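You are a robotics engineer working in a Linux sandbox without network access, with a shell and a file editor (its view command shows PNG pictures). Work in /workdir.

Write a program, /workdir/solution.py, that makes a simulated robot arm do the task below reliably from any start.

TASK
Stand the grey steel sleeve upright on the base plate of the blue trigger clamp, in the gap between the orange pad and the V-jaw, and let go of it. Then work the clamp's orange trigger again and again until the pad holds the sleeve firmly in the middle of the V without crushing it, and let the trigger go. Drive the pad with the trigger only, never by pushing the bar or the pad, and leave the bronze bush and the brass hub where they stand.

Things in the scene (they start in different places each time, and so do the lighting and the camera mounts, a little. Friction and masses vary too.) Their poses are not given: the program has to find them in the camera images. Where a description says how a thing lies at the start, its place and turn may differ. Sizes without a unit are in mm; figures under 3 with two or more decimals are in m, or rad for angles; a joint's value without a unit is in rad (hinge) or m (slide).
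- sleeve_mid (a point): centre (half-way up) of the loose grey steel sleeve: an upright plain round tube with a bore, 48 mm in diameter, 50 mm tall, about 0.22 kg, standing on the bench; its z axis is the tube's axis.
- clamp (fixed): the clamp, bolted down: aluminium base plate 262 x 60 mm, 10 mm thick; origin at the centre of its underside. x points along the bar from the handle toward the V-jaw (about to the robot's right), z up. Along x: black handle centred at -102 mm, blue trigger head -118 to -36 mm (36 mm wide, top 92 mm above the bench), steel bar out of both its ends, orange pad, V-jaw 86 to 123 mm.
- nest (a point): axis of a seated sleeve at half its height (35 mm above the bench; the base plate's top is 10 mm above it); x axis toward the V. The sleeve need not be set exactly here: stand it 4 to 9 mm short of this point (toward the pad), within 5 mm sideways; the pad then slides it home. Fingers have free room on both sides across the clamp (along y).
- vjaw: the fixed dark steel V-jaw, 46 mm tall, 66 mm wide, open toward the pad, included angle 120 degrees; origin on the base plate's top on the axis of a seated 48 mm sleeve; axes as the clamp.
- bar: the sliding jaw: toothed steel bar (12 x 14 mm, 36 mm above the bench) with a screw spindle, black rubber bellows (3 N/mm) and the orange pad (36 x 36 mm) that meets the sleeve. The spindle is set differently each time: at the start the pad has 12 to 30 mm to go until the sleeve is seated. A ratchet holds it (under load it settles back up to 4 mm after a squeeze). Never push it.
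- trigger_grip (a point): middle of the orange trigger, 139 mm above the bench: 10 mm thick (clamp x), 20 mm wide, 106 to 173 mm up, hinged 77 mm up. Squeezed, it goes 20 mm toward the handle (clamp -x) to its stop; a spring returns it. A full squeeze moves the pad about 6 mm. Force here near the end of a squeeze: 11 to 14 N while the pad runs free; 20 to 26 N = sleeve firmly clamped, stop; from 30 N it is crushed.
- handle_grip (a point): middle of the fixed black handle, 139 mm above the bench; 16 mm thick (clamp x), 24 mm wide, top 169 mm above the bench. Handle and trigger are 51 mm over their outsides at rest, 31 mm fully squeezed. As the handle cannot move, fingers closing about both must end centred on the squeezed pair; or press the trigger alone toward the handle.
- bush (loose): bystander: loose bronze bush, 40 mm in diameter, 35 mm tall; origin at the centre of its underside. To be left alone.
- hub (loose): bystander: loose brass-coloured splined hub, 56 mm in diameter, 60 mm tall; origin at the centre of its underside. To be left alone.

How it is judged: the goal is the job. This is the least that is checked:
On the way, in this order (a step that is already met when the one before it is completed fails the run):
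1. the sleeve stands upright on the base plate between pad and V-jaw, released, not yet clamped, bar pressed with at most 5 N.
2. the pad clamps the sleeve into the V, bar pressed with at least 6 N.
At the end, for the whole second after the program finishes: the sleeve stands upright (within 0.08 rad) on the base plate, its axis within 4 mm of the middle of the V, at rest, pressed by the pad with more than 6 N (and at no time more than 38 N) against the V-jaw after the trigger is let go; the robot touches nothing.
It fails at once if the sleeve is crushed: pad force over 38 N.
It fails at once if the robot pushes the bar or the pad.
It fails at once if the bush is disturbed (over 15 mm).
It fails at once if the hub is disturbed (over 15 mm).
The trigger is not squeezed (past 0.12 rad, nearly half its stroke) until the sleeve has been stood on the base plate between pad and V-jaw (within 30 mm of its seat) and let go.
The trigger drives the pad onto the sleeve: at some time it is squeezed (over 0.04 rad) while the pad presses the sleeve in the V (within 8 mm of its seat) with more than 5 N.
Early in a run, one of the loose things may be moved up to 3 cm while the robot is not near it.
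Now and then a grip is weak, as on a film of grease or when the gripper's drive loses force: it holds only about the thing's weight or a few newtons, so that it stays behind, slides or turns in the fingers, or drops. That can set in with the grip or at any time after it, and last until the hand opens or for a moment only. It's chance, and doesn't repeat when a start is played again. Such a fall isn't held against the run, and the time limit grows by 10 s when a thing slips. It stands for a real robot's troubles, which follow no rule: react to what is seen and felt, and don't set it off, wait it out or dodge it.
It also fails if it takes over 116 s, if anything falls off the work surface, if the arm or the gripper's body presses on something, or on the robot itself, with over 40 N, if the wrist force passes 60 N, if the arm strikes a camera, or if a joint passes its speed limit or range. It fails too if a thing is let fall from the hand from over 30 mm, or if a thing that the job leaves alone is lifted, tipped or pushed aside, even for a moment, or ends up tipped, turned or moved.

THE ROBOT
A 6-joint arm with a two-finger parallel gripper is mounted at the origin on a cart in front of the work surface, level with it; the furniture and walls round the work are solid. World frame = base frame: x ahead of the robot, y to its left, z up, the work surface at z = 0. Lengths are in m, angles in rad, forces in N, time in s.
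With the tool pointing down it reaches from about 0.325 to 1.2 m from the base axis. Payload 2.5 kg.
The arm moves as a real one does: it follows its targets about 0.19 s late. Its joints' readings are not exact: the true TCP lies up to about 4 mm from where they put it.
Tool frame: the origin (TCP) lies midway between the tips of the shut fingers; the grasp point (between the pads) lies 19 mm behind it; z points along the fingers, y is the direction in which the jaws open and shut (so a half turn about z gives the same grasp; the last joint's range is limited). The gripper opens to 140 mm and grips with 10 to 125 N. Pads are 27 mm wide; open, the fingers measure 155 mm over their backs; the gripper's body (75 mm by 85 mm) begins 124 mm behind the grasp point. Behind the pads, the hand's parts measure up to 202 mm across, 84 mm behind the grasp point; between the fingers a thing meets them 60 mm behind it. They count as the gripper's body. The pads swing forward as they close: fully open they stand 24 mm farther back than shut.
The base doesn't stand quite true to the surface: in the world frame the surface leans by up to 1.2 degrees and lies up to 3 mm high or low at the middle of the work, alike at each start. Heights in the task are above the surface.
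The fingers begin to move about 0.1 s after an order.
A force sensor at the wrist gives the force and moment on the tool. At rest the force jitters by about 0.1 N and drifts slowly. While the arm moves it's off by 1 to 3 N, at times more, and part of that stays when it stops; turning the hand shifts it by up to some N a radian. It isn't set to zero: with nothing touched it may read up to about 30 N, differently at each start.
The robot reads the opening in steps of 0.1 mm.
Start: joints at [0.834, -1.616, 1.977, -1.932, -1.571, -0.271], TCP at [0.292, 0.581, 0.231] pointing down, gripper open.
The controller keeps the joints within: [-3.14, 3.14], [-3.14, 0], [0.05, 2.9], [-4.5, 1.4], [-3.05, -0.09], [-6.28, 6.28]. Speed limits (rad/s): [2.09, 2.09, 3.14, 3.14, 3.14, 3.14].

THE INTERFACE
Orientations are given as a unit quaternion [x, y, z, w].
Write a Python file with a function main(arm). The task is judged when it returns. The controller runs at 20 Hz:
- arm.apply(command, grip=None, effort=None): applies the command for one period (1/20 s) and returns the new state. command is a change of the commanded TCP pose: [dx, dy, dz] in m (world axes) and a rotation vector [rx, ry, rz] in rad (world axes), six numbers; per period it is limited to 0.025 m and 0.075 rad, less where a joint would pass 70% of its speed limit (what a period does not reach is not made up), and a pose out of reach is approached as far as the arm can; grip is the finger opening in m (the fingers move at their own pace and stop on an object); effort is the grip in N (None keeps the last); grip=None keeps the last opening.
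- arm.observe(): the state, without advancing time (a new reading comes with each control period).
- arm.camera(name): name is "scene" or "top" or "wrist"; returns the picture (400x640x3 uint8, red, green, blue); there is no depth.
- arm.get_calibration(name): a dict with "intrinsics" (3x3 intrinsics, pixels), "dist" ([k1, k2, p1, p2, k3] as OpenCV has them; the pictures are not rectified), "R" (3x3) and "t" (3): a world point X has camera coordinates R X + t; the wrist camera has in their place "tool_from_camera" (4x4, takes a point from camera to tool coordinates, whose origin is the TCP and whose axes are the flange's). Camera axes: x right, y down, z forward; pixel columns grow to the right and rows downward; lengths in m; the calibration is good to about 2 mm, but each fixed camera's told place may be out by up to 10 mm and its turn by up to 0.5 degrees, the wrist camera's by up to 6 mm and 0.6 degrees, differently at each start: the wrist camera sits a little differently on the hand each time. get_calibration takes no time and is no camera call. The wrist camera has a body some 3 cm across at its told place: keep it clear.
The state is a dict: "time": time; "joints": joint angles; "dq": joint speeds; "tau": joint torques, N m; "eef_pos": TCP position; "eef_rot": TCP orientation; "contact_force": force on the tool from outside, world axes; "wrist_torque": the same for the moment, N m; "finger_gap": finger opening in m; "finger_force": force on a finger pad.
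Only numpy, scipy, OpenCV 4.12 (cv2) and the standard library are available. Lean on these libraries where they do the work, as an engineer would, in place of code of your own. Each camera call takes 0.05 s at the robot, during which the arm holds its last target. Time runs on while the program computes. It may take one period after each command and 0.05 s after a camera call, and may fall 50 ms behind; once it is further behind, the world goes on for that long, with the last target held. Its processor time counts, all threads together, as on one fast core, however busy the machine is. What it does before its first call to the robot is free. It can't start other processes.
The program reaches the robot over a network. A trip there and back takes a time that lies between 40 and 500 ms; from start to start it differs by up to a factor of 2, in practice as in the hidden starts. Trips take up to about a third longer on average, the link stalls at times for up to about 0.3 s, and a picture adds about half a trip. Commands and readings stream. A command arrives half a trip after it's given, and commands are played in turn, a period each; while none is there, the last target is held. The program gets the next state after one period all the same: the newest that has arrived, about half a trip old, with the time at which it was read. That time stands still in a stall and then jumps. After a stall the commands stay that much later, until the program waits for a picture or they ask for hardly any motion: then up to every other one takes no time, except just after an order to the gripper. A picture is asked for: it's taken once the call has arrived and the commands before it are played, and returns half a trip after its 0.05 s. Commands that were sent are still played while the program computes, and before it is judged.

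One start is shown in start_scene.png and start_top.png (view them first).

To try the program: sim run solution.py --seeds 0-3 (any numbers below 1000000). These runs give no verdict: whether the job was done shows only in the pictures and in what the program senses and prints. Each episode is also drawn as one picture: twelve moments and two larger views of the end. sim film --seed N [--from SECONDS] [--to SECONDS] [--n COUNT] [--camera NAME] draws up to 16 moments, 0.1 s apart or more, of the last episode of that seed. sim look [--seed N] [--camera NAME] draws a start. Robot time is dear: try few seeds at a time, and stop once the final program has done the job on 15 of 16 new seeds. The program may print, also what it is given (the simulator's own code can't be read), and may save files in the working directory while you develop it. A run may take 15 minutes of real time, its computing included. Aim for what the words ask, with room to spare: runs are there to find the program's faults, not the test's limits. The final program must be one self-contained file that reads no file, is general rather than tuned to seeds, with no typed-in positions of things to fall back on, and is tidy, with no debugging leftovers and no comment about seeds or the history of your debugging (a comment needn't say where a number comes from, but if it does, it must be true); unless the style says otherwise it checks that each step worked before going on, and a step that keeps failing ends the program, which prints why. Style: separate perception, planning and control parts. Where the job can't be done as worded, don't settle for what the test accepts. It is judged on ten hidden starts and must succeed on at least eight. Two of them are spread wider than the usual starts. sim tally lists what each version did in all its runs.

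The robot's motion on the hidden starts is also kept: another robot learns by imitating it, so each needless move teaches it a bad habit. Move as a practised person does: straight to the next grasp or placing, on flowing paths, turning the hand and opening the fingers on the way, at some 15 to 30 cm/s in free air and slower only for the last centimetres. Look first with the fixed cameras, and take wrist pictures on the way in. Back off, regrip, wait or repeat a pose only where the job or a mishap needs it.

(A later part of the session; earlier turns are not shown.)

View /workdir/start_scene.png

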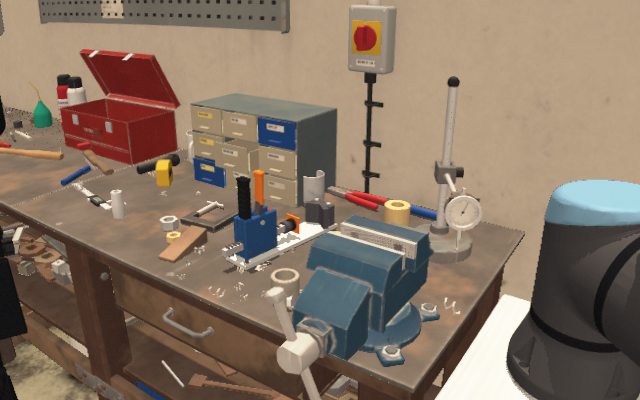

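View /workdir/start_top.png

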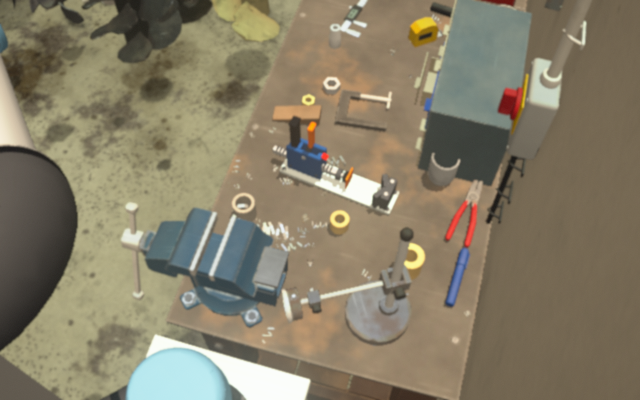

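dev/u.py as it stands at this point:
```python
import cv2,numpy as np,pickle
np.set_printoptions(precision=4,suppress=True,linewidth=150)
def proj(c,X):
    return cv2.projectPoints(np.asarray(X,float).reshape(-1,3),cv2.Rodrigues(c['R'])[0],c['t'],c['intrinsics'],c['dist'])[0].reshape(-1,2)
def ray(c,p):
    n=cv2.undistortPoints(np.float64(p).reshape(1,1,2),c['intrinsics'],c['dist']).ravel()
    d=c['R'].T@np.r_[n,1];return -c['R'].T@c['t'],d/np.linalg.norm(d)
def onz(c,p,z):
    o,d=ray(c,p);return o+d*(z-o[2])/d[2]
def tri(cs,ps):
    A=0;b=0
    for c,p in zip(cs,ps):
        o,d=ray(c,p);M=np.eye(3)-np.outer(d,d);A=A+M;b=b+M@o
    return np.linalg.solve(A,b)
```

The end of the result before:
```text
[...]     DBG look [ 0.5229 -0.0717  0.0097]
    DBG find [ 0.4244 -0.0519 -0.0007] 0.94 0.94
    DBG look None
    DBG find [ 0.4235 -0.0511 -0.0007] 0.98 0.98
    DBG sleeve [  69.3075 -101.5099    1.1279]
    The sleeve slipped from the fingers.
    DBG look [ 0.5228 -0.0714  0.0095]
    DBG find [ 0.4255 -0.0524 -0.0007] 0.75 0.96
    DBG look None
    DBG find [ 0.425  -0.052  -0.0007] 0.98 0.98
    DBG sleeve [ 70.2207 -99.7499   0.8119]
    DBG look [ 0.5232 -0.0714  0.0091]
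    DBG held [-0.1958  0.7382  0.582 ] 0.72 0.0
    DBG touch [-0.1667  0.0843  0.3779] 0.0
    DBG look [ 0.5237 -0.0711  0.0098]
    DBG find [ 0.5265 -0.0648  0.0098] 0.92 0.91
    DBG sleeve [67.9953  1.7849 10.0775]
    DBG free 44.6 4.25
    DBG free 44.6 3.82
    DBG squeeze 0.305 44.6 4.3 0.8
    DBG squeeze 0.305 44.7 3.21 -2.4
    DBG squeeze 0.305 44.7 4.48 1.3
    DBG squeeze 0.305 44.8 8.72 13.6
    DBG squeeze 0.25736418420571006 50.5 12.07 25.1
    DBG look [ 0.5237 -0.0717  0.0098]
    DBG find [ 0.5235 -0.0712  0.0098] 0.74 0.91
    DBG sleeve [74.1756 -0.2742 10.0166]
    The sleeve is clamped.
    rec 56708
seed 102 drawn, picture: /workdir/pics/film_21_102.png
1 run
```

```bash
cd /workdir/dev; cat log.py; python3 log.py 56708 115 330 3; cd ..; sim film --seed 102 --from 6.8 --to 19 --n 16 --camera wrist
```

```bash
cd /workdir/dev; python3 log.py 87032 85 140 2; cd ..; sim film --seed 101 --from 5.4 --to 7.5 --n 12 --camera wrist
```

```text
import sys
from u import *
from scipy.spatial.transform import Rotation as Rot
d=pickle.load(open('../data/r_%s.pkl'%sys.argv[1],'rb'));L=d['log'];f0=L[0][3]['contact_force'];print([(p[0],p[3]) for p in d['pics']])
for i in range(int(sys.argv[2]),min(len(L),int(sys.argv[3])),int(sys.argv[4])):
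    c,g,e,s=L[i];print(i,'%.2f'%s['time'],(c[:3]*1e3).round(1),None if g is None else round(g*1e3,1),'gap %.1f ff %.1f'%(s['finger_gap']*1e3,s['finger_force']),(s['contact_force']-f0).round(1),(s['eef_pos']*1e3).round(1),np.degrees(Rot.from_quat(s['eef_rot']).as_euler('ZYX')[:2]).round())
[('top', 0), ('wrist', 0), ('wrist', 63), ('wrist', 132), ('wrist', 148), ('wrist', 176), ('wrist', 239), ('wrist', 264), ('wrist', 326), ('wrist', 416), ('wrist', 624)]
115 7.09 [ 5.  -4.2  0.3] None gap 46.8 ff 21.7 [ 0.2  0.6 -2.5] [448.1  -0.6  71.2] [33.  0.]
118 7.25 [ 3.7 -3.1 -1.2] None gap 46.8 ff 21.7 [-0.9  1.  -2.7] [459.9 -10.4  91.6] [40.  0.]
121 7.39 [ 1.5 -1.3 -2.9] 30.0 gap 46.8 ff 21.7 [ 0.5  0.6 -2.4] [472.7 -21.2 103.9] [49. -0.]
124 7.55 [ 0.  -0.  -0.7] None gap 46.8 ff 21.7 [-0.6  0.4 -2.8] [488.  -34.2 111.6] [58.  0.]
127 7.71 [0. 0. 0.] None gap 52.9 ff 0.0 [ 0.1 -0.  -1.6] [503.4 -47.2 114.4] [68.  0.]
130 7.86 [0. 0. 0.] None gap 53.0 ff 0.0 [ 1.3  0.2 -0.4] [515.3 -57.3 112.3] [76.  0.]
133 8.66 [0. 0. 0.] None gap 30.1 ff 0.0 [ 0.2  0.3 -0. ] [523.9 -64.8 100.4] [81. -0.]
136 8.83 [0. 0. 0.] None gap 30.1 ff 0.0 [-0.1  0.2 -0.1] [523.9 -64.8 100.4] [81. -0.]
139 8.97 [0. 0. 0.] None gap 48.1 ff 0.0 [ 0.   0.3 -0. ] [523.9 -64.8 100.4] [81. -0.]
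142 9.13 [0. 0. 0.] None gap 76.0 ff 0.0 [0.1 0.2 0.1] [523.9 -64.8 100.4] [81.  0.]
145 9.26 [0. 0. 0.] None gap 76.0 ff 0.0 [ 0.1  0.2 -0.2] [523.9 -64.8 100.4] [81. -0.]
148 9.93 [-0.3  0.  -0. ] None gap 76.0 ff 0.0 [-0.   0.1 -0.5] [523.9 -64.8 100.4] [81.  0.]
151 10.06 [-3.1  0.4 -0.1] None gap 76.0 ff 0.0 [ 0.2  0.2 -0.1] [523.9 -64.8 100.4] [81. -0.]
154 10.22 [-6.5  0.8 -0.3] None gap 76.0 ff 0.0 [ 0.1  0.  -0.1] [523.9 -64.8 100.4] [81. -0.]
157 10.37 [-8.9  1.2 -0.7] None gap 76.0 ff 0.0 [ 0.4  0.2 -0.2] [522.  -64.5 100.4] [81. -0.]
160 10.53 [-8.4  1.1 -1.4] None gap 76.0 ff 0.0 [0.8 0.1 0.1] [513.2 -63.4 100.1] [78. -0.]
163 10.68 [-5.1  0.7 -2.1] None gap 76.0 ff 0.0 [ 0.8 -0.4  0.4] [495.7 -61.3  99.5] [73. -0.]
166 10.83 [-0.8  0.1 -3. ] None gap 76.0 ff 0.0 [0.7 0.  0.2] [470.1 -58.   97.5] [65. -0.]
169 10.95 [-0.   0.  -0.1] None gap 76.0 ff 0.0 [-0.1 -0.1  0.1] [451.6 -55.6  94.6] [59.  0.]
172 11.12 [0. 0. 0.] None gap 76.0 ff 0.0 [-0.6  0.4 -0.3] [432.9 -53.1  87.8] [54. -0.]
175 11.28 [0. 0. 0.] None gap 76.0 ff 0.0 [-0.   0.4 -0.8] [426.2 -52.1  80.9] [52.  0.]
178 11.93 [-0.1  0.1 -0.7] None gap 76.0 ff 0.0 [ 0.2  0.3 -0.3] [424.4 -51.9  78. ] [51. -0.]
181 12.07 [-0.2  0.1 -5.4] None gap 76.0 ff 0.0 [ 0.3  0.3 -0.2] [424.4 -51.9  78. ] [51.  0.]
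184 12.22 [-0.   0.  -5.8] None gap 76.0 ff 0.0 [ 0.3 -0.1 -0.3] [424.4 -51.8  77.9] [51. -0.]
187 12.39 [-0.   0.  -3.8] None gap 76.0 ff 0.0 [ 0.4 -0.1  0.8] [424.3 -51.7  74.3] [54. -0.]
190 12.53 [-0.   0.  -2.4] None gap 76.0 ff 0.0 [ 0.4 -0.  -0. ] [424.1 -51.5  63.3] [56. -0.]
193 12.69 [-0.   0.  -1.5] None gap 76.0 ff 0.0 [-0.2  0.2 -0.3] [423.7 -51.3  46. ] [58.  0.]
196 12.82 [-0.  0. -0.] None gap 76.0 ff 0.5 [ 1.3 -0.5  2.2] [423.5 -51.2  35. ] [58.  0.]
199 12.95 [0. 0. 0.] None gap 76.0 ff 0.0 [15.3 -8.2 15.1] [425.6 -52.5  29.3] [59. -0.]
202 13.13 [0. 0. 0.] None gap 75.9 ff 0.0 [21.2  1.   0. ] [425.7 -52.   22.8] [59. -0.]
205 13.29 [0. 0. 0.] None gap 51.5 ff 0.0 [ 0.2  0.4 -0.2] [423.6 -51.2  19.8] [59. -0.]
208 13.43 [ 0.  -0.   1.5] None gap 46.8 ff 22.7 [-1.8  1.5  7.5] [423.8 -51.3  19.7] [59. -0.]
211 13.57 [ 0.2 -0.   6.6] None gap 47.2 ff 14.9 [ 0.8 -0.   0.2] [423.8 -51.3  19.6] [59. -0.]
214 13.69 [ 2.5 -0.4 10.7] None gap 47.6 ff 6.1 [ 0.6 -0.  -0.4] [423.6 -51.2  19.5] [59. -0.]
217 13.86 [ 6.7 -0.9  8. ] None gap 47.6 ff 5.5 [ 0.3 -0.3 -1.3] [423.4 -51.1  23.2] [59. -0.]
220 14.03 [ 9.9 -1.4  4.4] None gap 47.5 ff 4.2 [-0.4  0.4 -1.7] [424.5 -51.2  41.5] [59.  0.]
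223 14.17 [0. 0. 0.] None gap 30.1 ff 0.0 [-0.7  0.3 -0.2] [430.8 -52.3  65. ] [60.  0.]
226 14.30 [0. 0. 0.] None gap 30.1 ff 0.0 [-0.6  0.1 -0.4] [444.9 -54.4  87.6] [63.  0.]
229 14.48 [0. 0. 0.] None gap 40.0 ff 0.0 [ 1.9 -0.5  0.6] [471.4 -58.3 107.4] [69.  0.]
232 14.64 [0. 0. 0.] None gap 75.5 ff 0.0 [ 0.3  0.3 -0.1] [479.3 -59.1 111.6] [71.  0.]
235 14.79 [0. 0. 0.] None gap 76.0 ff 0.0 [ 0.2  0.4 -0.1] [480.8 -59.3 112.3] [72.  0.]
238 14.93 [0. 0. 0.] None gap 76.0 ff 0.0 [-0.   0.2 -0.4] [481.1 -59.3 112.4] [72. -0.]
241 15.64 [-1.7  0.2 -0.1] None gap 76.0 ff 0.0 [ 0.1  0.2 -0.5] [481.2 -59.3 112.5] [72.  0.]
244 15.78 [-4.7  0.6 -0.5] None gap 76.0 ff 0.0 [ 0.   0.2 -0.2] [481.2 -59.3 112.5] [72. -0.]
247 15.95 [-7.   0.9 -2. ] None gap 76.0 ff 0.0 [0.5 0.2 0.2] [480.  -59.2 112.5] [71. -0.]
250 16.09 [-4.5  0.6 -3.9] None gap 76.0 ff 0.0 [ 1.  -0.2 -0.3] [474.4 -58.5 112.1] [69.  0.]
253 16.25 [-0.6  0.1 -4.6] None gap 76.0 ff 0.0 [ 0.   0.1 -0.2] [459.8 -56.8 109.8] [64.  0.]
256 16.39 [-0.   0.  -0.4] None gap 76.0 ff 0.0 [0.8 0.7 0.8] [443.3 -54.8 103.9] [58. -0.]
259 16.54 [0. 0. 0.] None gap 76.0 ff 0.0 [-0.9  0.7  0.3] [431.1 -53.2  92.6] [53. -0.]
262 16.69 [0. 0. 0.] None gap 76.0 ff 0.0 [ 0.1  0.2 -0.6] [426.7 -52.6  82.5] [52.  0.]
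265 17.34 [-0.   0.  -0.2] None gap 76.0 ff 0.0 [ 0.3  0.3 -0.4] [425.5 -52.4  78. ] [51.  0.]
268 17.48 [-0.1  0.1 -3.4] None gap 76.0 ff 0.0 [ 0.2  0.  -0.2] [425.5 -52.4  78. ] [51. -0.]
271 17.65 [-0.   0.  -6.5] None gap 76.0 ff 0.0 [ 0.2  0.3 -0.2] [425.5 -52.4  77.9] [51. -0.]
274 17.80 [-0.   0.  -4.4] None gap 76.0 ff 0.0 [0.3 0.5 1.1] [425.6 -52.4  75.1] [53. -0.]
277 17.95 [-0.   0.  -2.8] None gap 76.0 ff 0.0 [ 0.1  0.2 -0. ] [425.4 -52.3  63.3] [56. -0.]
280 18.10 [-0.   0.  -1.8] None gap 76.0 ff 0.0 [-0.5  0.8 -0.6] [425.2 -52.1  47.6] [58. -0.]
283 18.24 [-0.   0.  -0.4] None gap 76.0 ff 0.0 [-0.2  0.6 -0.4] [425.  -52.   35.6] [58.  0.]
286 18.40 [0. 0. 0.] None gap 76.0 ff 0.0 [ 9.4 -5.2  9.8] [426.3 -52.9  27.5] [59.  0.]
289 18.55 [0. 0. 0.] None gap 76.0 ff 0.0 [8.8 0.6 0.6] [426.  -52.4  22.2] [59. -0.]
292 18.69 [0. 0. 0.] None gap 59.8 ff 0.0 [-0.1  0.5 -0.7] [425.1 -52.1  20. ] [59. -0.]
295 18.85 [ 0.  -0.   0.5] None gap 46.8 ff 22.7 [-1.6  1.6  6.7] [425.2 -52.1  19.7] [59. -0.]
298 18.99 [ 0.  -0.   4.8] None gap 46.8 ff 22.8 [-1.9  1.3  7.3] [425.3 -52.2  19.7] [59.  0.]
301 19.15 [ 1.3 -0.2  9.9] None gap 46.8 ff 22.2 [ 0.9 -0.1 -0.5] [425.2 -52.2  19.7] [59. -0.]
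304 19.30 [ 5.3 -0.7  9.2] None gap 46.8 ff 22.0 [-0.2  0.1 -3.9] [424.6 -51.8  23. ] [59.  0.]
307 19.45 [ 9.1 -1.2  5.7] None gap 46.8 ff 22.0 [-0.2  0.6 -4. ] [425.3 -51.9  37.6] [59.  0.]
310 19.59 [ 9.7 -1.3  1.6] None gap 46.8 ff 22.0 [ 0.1  0.4 -2.6] [430.9 -52.8  61.8] [60. -0.]
313 19.75 [ 6.1 -0.8 -1.5] None gap 46.8 ff 22.0 [-1.   0.8 -2.3] [447.2 -55.1  88.7] [64.  0.]
316 19.89 [ 1.3 -0.2 -3.5] None gap 46.8 ff 22.0 [ 0.9  0.4 -1.7] [470.4 -58.2 105.3] [69.  0.]
319 20.03 [ 0.  -0.  -0.3] None gap 46.8 ff 22.0 [ 0.6 -0.3 -2.2] [495.1 -61.5 112. ] [75.  0.]
322 20.20 [0. 0. 0.] None gap 46.8 ff 22.0 [ 1.5 -0.1 -2.5] [515.  -64.  109.1] [79. -0.]
325 20.27 [0. 0. 0.] None gap 46.8 ff 22.0 [ 0.8  0.  -2.9] [519.  -64.4 106.1] [80. -0.]
328 20.98 [ 0.1 -0.  -2.9] None gap 46.8 ff 22.0 [ 0.1  0.3 -2.9] [523.6 -64.8  99.2] [81. -0.]
picture: /workdir/pics/part_2_102.png
```

```text
[('top', 0), ('wrist', 0), ('wrist', 63), ('wrist', 124), ('wrist', 153), ('wrist', 223), ('wrist', 310), ('wrist', 511)]
85 5.42 [0. 0. 0.] None gap 76.0 ff 0.0 [-0.2  0.1 -0.4] [492.7  21.2  30.7] [64.  0.]
87 5.52 [0. 0. 0.] None gap 66.1 ff 0.0 [-0.1 -0.1 -0.4] [492.8  21.2  29.5] [64.  0.]
89 5.59 [0. 0. 0.] None gap 47.5 ff 4.6 [-6.3  2.8  2.9] [492.8  21.2  29.1] [64.  0.]
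91 5.72 [-0.  -0.   0.5] 53.0 gap 46.5 ff 21.8 [-1.6  0.5  6.5] [493.1  21.1  29.1] [65. -0.]
93 5.82 [-0.2 -0.   3.3] None gap 46.5 ff 21.9 [-1.6  0.3  6.9] [493.1  21.1  29.1] [65. -0.]
95 5.92 [-1.  -0.3  6.7] None gap 46.5 ff 21.9 [-1.8  0.5  7. ] [493.2  21.   29.1] [65. -0.]
97 6.03 [-2.9 -1.8  9.5] None gap 52.8 ff 0.0 [-0.3  0.1 -0.4] [492.8  21.1  29.3] [64. -0.]
99 6.12 [-4.2 -5.   9.8] None gap 53.0 ff 0.0 [-0.5 -0.3 -0.5] [492.5  21.1  32. ] [64.  0.]
101 6.21 [-4.3 -8.5  8.5] None gap 53.0 ff 0.0 [-0.2  0.2 -1.3] [491.8  21.   37.9] [65.  0.]
103 6.32 [ -3.7 -11.5   6.8] None gap 53.0 ff 0.0 [ 0.4  1.8 -0.7] [489.1  19.4  51.4] [65.  0.]
105 6.42 [ -2.5 -12.8   5. ] None gap 53.0 ff 0.0 [ 0.5 -0.1 -0.6] [484.   14.3  68.3] [65. -0.]
107 6.53 [ -1.4 -13.4   3.5] None gap 30.9 ff 0.0 [-0.3  0.9 -0.1] [476.3   2.7  87.5] [65. -0.]
109 6.62 [0. 0. 0.] None gap 30.1 ff 0.0 [-1.3  0.4  0.2] [468.9 -14.2 103.6] [65. -0.]
111 6.72 [0. 0. 0.] None gap 30.1 ff 0.0 [-0.8  0.9  1. ] [462.5 -35.8 116.8] [66. -0.]
113 6.83 [0. 0. 0.] None gap 30.9 ff 0.0 [-0.5 -1.7  0.9] [457.9 -58.3 126.5] [67.  0.]
115 6.92 [0. 0. 0.] None gap 54.4 ff 0.0 [-0.6 -0.9  1.1] [455.3 -71.1 131.4] [67.  0.]
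117 7.03 [0. 0. 0.] None gap 75.5 ff 0.0 [-0.1 -0.1  0.1] [454.  -76.  133.1] [67.  0.]
119 7.12 [0. 0. 0.] None gap 76.0 ff 0.0 [-0.3 -0.1  0.1] [453.6 -77.7 133.7] [67.  0.]
121 7.22 [0. 0. 0.] None gap 76.0 ff 0.0 [-0.3  0.2  0.1] [453.4 -78.4 133.9] [67.  0.]
123 7.33 [0. 0. 0.] None gap 76.0 ff 0.0 [-0.5  0.2 -0.1] [453.3 -78.6 134. ] [67.  0.]
125 7.86 [0.  0.  1.5] None gap 76.0 ff 0.0 [-0.3  0.2 -0.3] [453.3 -78.7 134.1] [67.  0.]
127 7.96 [0.3 1.7 3.6] None gap 76.0 ff 0.0 [-0.3  0.2  0.2] [453.3 -78.7 134. ] [67. -0.]
129 8.06 [0.9 5.8 2.4] None gap 76.0 ff 0.0 [-0.3  0.2 -0.3] [453.2 -78.7 134.2] [67. -0.]
131 8.14 [1.5 9.6 0.5] None gap 76.0 ff 0.0 [-0.4 -0.3 -0.1] [453.2 -78.5 135.6] [67. -0.]
133 8.26 [ 1.9 12.  -2.3] None gap 76.0 ff 0.0 [-0.2 -0.8 -0.3] [453.6 -76.3 140.4] [67. -0.]
135 8.36 [ 1.6 10.1 -5. ] None gap 76.0 ff 0.0 [ 1.  -1.1  0.3] [455.  -69.1 145.1] [68.  0.]
137 8.46 [ 1.1  6.7 -6.9] None gap 76.0 ff 0.0 [-0.1 -1.1 -0.1] [457.4 -55.4 147.8] [68.  0.]
139 8.54 [ 0.6  3.5 -8.7] None gap 76.0 ff 0.0 [-0.1 -0.6  0.8] [460.1 -39.7 147.1] [69.  0.]
picture: /workdir/pics/part_3_101.png
```

```bash
cd /workdir; sim film --seed 102 --from 12.4 --to 13.3 --n 6 --camera top; sim film --seed 102 --from 12.4 --to 13.3 --n 6 --camera scene; cd dev; python3 - <<'E'
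from u import *
from scipy.spatial.transform import Rotation as Rot
d=pickle.load(open('../data/r_56708.pkl','rb'));L=d['log']
for b,r in((190,range(195,205)),(280,range(283,292))):
  f0=L[b][3]['contact_force'];t0=L[b][3]['wrist_torque']
  for i in r:
    s=L[i][3];f=s['contact_force']-f0;t=s['wrist_torque']-t0
    print(i,f.round(1),t.round(2),(np.cross(f,t)/(f@f)*1e3).round(),(s['eef_pos']*1e3).round(1),round(s['finger_force'],1))
E
```

View /workdir/pics/part_2_102.png

```text
picture: /workdir/pics/part_4_102.png
picture: /workdir/pics/part_5_102.png
195 [-0.5 -0.4 -0.7] [-0.01 -0.01  0.  ] [-9. 12.  0.] [423.6 -51.2  38.8] 0.0
196 [ 0.8 -0.5  2.2] [-0.16 -0.25  0.01] [ 96. -64. -51.] [423.5 -51.2  35. ] 0.5
197 [10.2 -5.9 11. ] [-1.36 -2.22  0.09] [  92.  -61. -118.] [424.5 -51.8  32.1] 0.0
198 [12.1 -6.9 12.5] [-1.59 -2.57  0.11] [  90.  -61. -120.] [424.8 -52.   31.3] 0.0
199 [14.9 -8.2 15.1] [-1.99 -3.26  0.16] [  93.  -63. -125.] [425.6 -52.5  29.3] 0.0
200 [20.7 -2.3  6.4] [-0.52 -5.38 -0.38] [  74.   10. -237.] [426.2 -52.5  25.7] 0.0
201 [21.8 -0.2 -1.9] [-0.19 -6.09 -0.54] [ -24.   25. -278.] [426.  -52.3  24. ] 0.0
202 [20.7  1.1  0. ] [ 0.24 -5.74 -0.61] [  -1.   29. -277.] [425.7 -52.   22.8] 0.0
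203 [-2.3 -2.4  1.2] [-0.46  0.43 -0.  ] [ -39.  -43. -166.] [425.6 -51.9  21.8] 0.0
204 [-1.3  0.6 -0.7] [0.03 0.09 0.  ] [ 24.  -7. -52.] [424.1 -51.4  20.5] 0.0
283 [ 0.4 -0.2  0.3] [-0.   -0.   -0.01] [ 8.  6. -8.] [425.  -52.   35.6] 0.0
284 [ 3.4 -1.7  3.3] [-0.41 -0.65  0.04] [  81.  -59. -115.] [425.  -52.   31.8] 0.0
285 [ 8.  -5.2  8.9] [-1.   -1.62  0.07] [  83.  -56. -106.] [425.7 -52.5  29.5] 0.0
286 [ 9.9 -6.  10.4] [-1.23 -1.96  0.11] [  81.  -58. -111.] [426.3 -52.9  27.5] 0.0
287 [12.2 -1.8  4.6] [-0.28 -2.81 -0.2 ] [  78.    7. -201.] [426.4 -52.8  25.8] 0.0
288 [10.5 -0.4  1.4] [ 0.09 -2.51 -0.26] [  33.   26. -235.] [426.2 -52.5  23.6] 0.0
289 [ 9.3 -0.2  1.3] [ 0.17 -2.31 -0.27] [  34.   31. -243.] [426.  -52.4  22.2] 0.0
290 [ 9.  -0.3  1.3] [ 0.15 -2.25 -0.26] [  37.   30. -243.] [425.9 -52.3  21.4] 0.0
291 [ 0.3 -0.3  0.2] [ 0.01  0.04 -0.01] [-31.  13.  71.] [425.5 -52.2  20.6] 0.0
```

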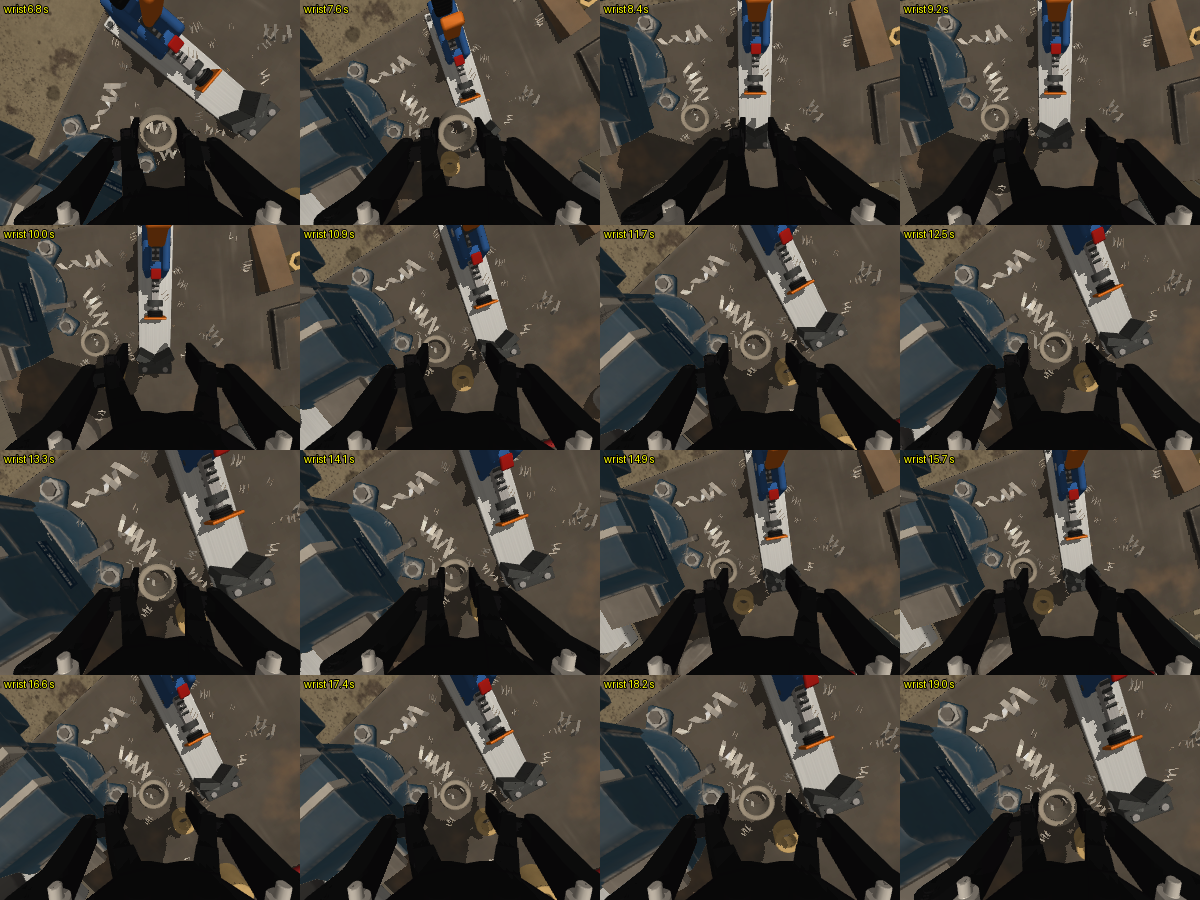

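```bash
cd /workdir/dev; cat comp.py; cat t4.py; ls ../data | head -50
```

```text
# bellows compression from the wrist pictures (offline check): collar rear edge vs pad front edge
import sys;sys.path.insert(0,'..')
from u import *
from solution import *
from scipy.ndimage import maximum_filter1d,minimum_filter1d
def measure(v,cl):
    xs=np.arange(-22,64,.1)
    def prof(ch,z,ys): return np.nanmean(v.sample(ch,v.project(cl.to_world(np.array([[x,y,z] for y in ys for x in xs])*MM)).reshape(len(ys),-1,2)),0)
    o=prof(v.orange,53,(-9,-6,-3,0,3,6,9));k=np.argmax(o);j=k+np.argmax(o[k:]<(o[k]+.08)/2);pad=xs[j]
    g=prof(v.light,43,(-3,-1,1,3));g=minimum_filter1d(maximum_filter1d(g,38),38);f=np.r_[np.zeros(12),g[:-24]-g[24:],np.zeros(12)]
    f[(xs>pad-21)|(xs<pad-36)]=0;f=gaussian_filter1d(f,4)
    return xs[np.argmax(f)],pad
def views(f):
    d=pickle.load(open('../data/r_%s.pkl'%f,'rb'));W=d['cal']['wrist'];P=d['pics'];M=calibrate_mount(P[1][1],W,.14)
    c=d['cal']['top'];cl,_=search_clamp(View(P[0][1],c,c['R'],c['t']))
    return d,cl,[wrist_view(im,W,M,Rotation.from_quat(s['eef_rot']),s['eef_pos']) for n,im,s,i in P[2:]]
if __name__=='__main__':
  for f,e in(('91570',None),('74451',-2),('81302',-2),('82839',-2)):
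    d,cl,V=views(f);V=V[2:e];cl,_=fit_clamp(V[0],search_clamp(V[0],cl)[0]);m=np.array([measure(v,cl) for v in V]);print(f);print(m[:,0].round(1));print(m[:,1].round(1));print(((m[0,1]-m[0,0])-(m[:,1]-m[:,0])).round(1))
    L=d['log'];i0=d['pics'][3][3];f0=L[i0+8][3]['contact_force'][2]
    for l in L[i0+20:i0+90]:
        if l[3]['contact_force'][2]-f0>4: print('touch',l[3]['eef_pos'],l[3]['time']);break
    i=[k for k,l in enumerate(L) if l[3]['finger_force']>5][0];print('grasp',L[i+2][3]['eef_pos'],L[i+2][3]['contact_force']-L[i-2][3]['contact_force'])
    print([(round(l[3]['eef_pos'][2]*1e3,1),round(l[3]['contact_force'][2]-f0)) for l in L[i0+22:i0+64:2]])
import sys,time;sys.path.insert(0,'..')
from u import *
from solution import *
L=pickle.load(open('../data/looks.pkl','rb'))
st=Pose(np.array([.292,.581,.231]),1.105,0,.14);n=0
for s,(im,c) in L.items():
    v=View(im,c,c['R'],c['t']);cl,sc=search_clamp(v);sl,ss=search_sleeve(v,excluded=cl.covers);B=search_brass(v)
    O=Obstacles(cl,B);OS=Obstacles(cl,B,sl);OD=Obstacles(cl,B,sl,.02)
    g=choose_grasp(O,sl,cl,st.heading);h=g.raised(CLOSE_LOOK_HEIGHT-g.position[2]);gap=clearance(Obstacles(cl,[],doubt=.02),waypoint(h))[0]
    p1=plan_path(OD,st,h)
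    cm=lambda O,p,h=None:'%3d/%3d'%tuple(min(99,g.min()*1e3) for g in clearance(O,p,h))
    print(s,'%.2f'%sc,sl[:2].round(2),'h %4d lean %2d'%tuple(np.degrees([g.heading,g.lean]).round()),'hover %3d'%(gap*1e3),'g',cm(O,waypoint(g)),'pl',cm(O,waypoint(place_pose(cl,g.rotation.inv().apply(sl-g.position),g.lean))),'p1',cm(OS,p1),p1[:,2].max().round(2),len(time_path(p1)),'OVER' if gap<.004 else '')
looks.pkl
r_19611.pkl
r_42800.pkl
r_46667.pkl
r_56708.pkl
r_65527.pkl
r_68456.pkl
r_73023.pkl
r_74451.pkl
r_81302.pkl
r_82839.pkl
r_84824.pkl
r_86599.pkl
r_87032.pkl
r_91570.pkl
s0.pkl
s1.pkl
survey.pkl
```

```bash
cd /workdir/dev; cat > ortho.py <<'E'
from comp import *
import glob
Vs=[]
for f in glob.glob('../data/r_*.pkl'):
    k=f[-9:-4]
    try: d,cl,V=views(k)
    except Exception as e: continue
    for v,p in zip(V,d['pics'][2:]): Vs.append((k,v,p[1]))
def ortho(v,im,z,x0=.2,x1=.5,y0=-.1,y1=.2,st=.0006):
    X,Y=np.meshgrid(np.arange(x0,x1,st),np.arange(y1,y0,-st))
    p=v.project(np.c_[X.ravel(),Y.ravel(),0*X.ravel()+z]).reshape(*X.shape,2).astype(np.float32)
    o=cv2.remap(im[...,::-1],p,None,cv2.INTER_CUBIC);o=np.clip(o*1.7,0,255).astype(np.uint8)
    for x in np.arange(x0,x1,.05): cv2.line(o,(int((x-x0)/st),0),(int((x-x0)/st),999),(0,160,0));cv2.putText(o,'%d'%round(x*1e3),(int((x-x0)/st),12),0,.4,(0,255,0))
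    for y in np.arange(y0,y1,.05): cv2.line(o,(0,int((y1-y)/st)),(999,int((y1-y)/st)),(0,160,0));cv2.putText(o,'%d'%round(y*1e3),(0,int((y1-y)/st)),0,.4,(0,255,0))
    cv2.putText(o,str(v.eye.round(2)),(150,490),0,.5,(0,255,255))
    return o
Vs.sort(key=lambda a:np.linalg.norm(a[1].eye[:2]-[.38,.05]))
cv2.imwrite('m.png',np.vstack([np.hstack([ortho(v,im,.02) for k,v,im in Vs[i:i+3]]) for i in(0,4)]))
L=pickle.load(open('../data/looks.pkl','rb'));P=[]
for s,(im,c) in L.items():
    v=View(im,c,c['R'],c['t']);cl,sc=search_clamp(v);sl,ss=search_sleeve(v,excluded=cl.covers);P.append((s,*(sl[:2]*1e3).round()))
print(sorted(P,key=lambda p:p[1]))
E
python3 ortho.py
```

View /workdir/dev/m.png

```text
[(3, np.float64(411.0), np.float64(-159.0)), (15, np.float64(413.0), np.float64(-141.0)), (67, np.float64(418.0), np.float64(-174.0)), (18, np.float64(429.0), np.float64(-103.0)), (74, np.float64(429.0), np.float64(-106.0)), (8, np.float64(432.0), np.float64(-300.0)), (50, np.float64(432.0), np.float64(-294.0)), (77, np.float64(432.0), np.float64(-91.0)), (26, np.float64(436.0), np.float64(-298.0)), (36, np.float64(436.0), np.float64(-267.0)), (48, np.float64(436.0), np.float64(-303.0)), (54, np.float64(436.0), np.float64(-276.0)), (32, np.float64(438.0), np.float64(-193.0)), (11, np.float64(441.0), np.float64(-172.0)), (14, np.float64(441.0), np.float64(-72.0)), (76, np.float64(441.0), np.float64(-301.0)), (58, np.float64(442.0), np.float64(-97.0)), (20, np.float64(444.0), np.float64(-40.0)), (53, np.float64(444.0), np.float64(57.0)), (19, np.float64(446.0), np.float64(-205.0)), (24, np.float64(446.0), np.float64(-171.0)), (7, np.float64(448.0), np.float64(15.0)), (69, np.float64(448.0), np.float64(-24.0)), (46, np.float64(453.0), np.float64(-220.0)), (65, np.float64(453.0), np.float64(-9.0)), (38, np.float64(454.0), np.float64(56.0)), (78, np.float64(454.0), np.float64(-250.0)), (13, np.float64(458.0), np.float64(89.0)), (25, np.float64(458.0), np.float64(-267.0)), (40, np.float64(458.0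), np.float64(-13.0)), (37, np.float64(462.0), np.float64(-153.0)), (72, np.float64(466.0), np.float64(-244.0)), (51, np.float64(471.0), np.float64(-150.0)), (28, np.float64(473.0), np.float64(-69.0)), (44, np.float64(473.0), np.float64(-54.0)), (60, np.float64(473.0), np.float64(-97.0)), (56, np.float64(477.0), np.float64(-76.0)), (64, np.float64(477.0), np.float64(-273.0)), (31, np.float64(480.0), np.float64(-244.0)), (29, np.float64(482.0), np.float64(50.0)), (57, np.float64(482.0), np.float64(-258.0)), (66, np.float64(483.0), np.float64(-66.0)), (70, np.float64(485.0), np.float64(-28.0)), (34, np.float64(486.0), np.float64(-303.0)), (62, np.float64(486.0), np.float64(-7.0)), (5, np.float64(489.0), np.float64(-52.0)), (0, np.float64(492.0), np.float64(35.0)), (27, np.float64(504.0), np.float64(-111.0)), (21, np.float64(507.0), np.float64(50.0)), (16, np.float64(510.0), np.float64(5.0)), (45, np.float64(510.0), np.float64(-226.0)), (59, np.float64(510.0), np.float64(-69.0)), (61, np.float64(510.0), np.float64(-187.0)), (52, np.float64(513.0), np.float64(-130.0)), (33, np.float64(518.0), np.float64(83.0)), (6, np.float64(519.0), np.float64(-256.0)), (35, np.float64(519.0), np.float64(-25.0)), (39, np.float64(522.0), np.float64(29.0)), (2, np.float64(525.0), np.float64(-31.0)), (22, np.float64(525.0), np.float64(23.0)), (23, np.float64(530.0), np.float64(-174.0)), (12, np.float64(531.0), np.float64(-81.0)), (17, np.float64(534.0), np.float64(-12.0)), (63, np.float64(534.0), np.float64(17.0)), (68, np.float64(536.0), np.float64(-225.0)), (41, np.float64(537.0), np.float64(-21.0)), (42, np.float64(540.0), np.float64(99.0)), (49, np.float64(548.0), np.float64(-226.0)), (10, np.float64(549.0), np.float64(-97.0)), (55, np.float64(554.0), np.float64(-174.0)), (79, np.float64(554.0), np.float64(-234.0)), (43, np.float64(555.0), np.float64(-175.0)), (30, np.float64(556.0), np.float64(8.0)), (73, np.float64(558.0), np.float64(-96.0)), (47, np.float64(561.0), np.float64(82.0)),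 (1, np.float64(564.0), np.float64(-166.0)), (4, np.float64(564.0), np.float64(41.0)), (71, np.float64(568.0), np.float64(-124.0)), (9, np.float64(572.0), np.float64(-169.0)), (75, np.float64(584.0), np.float64(-156.0))]
```

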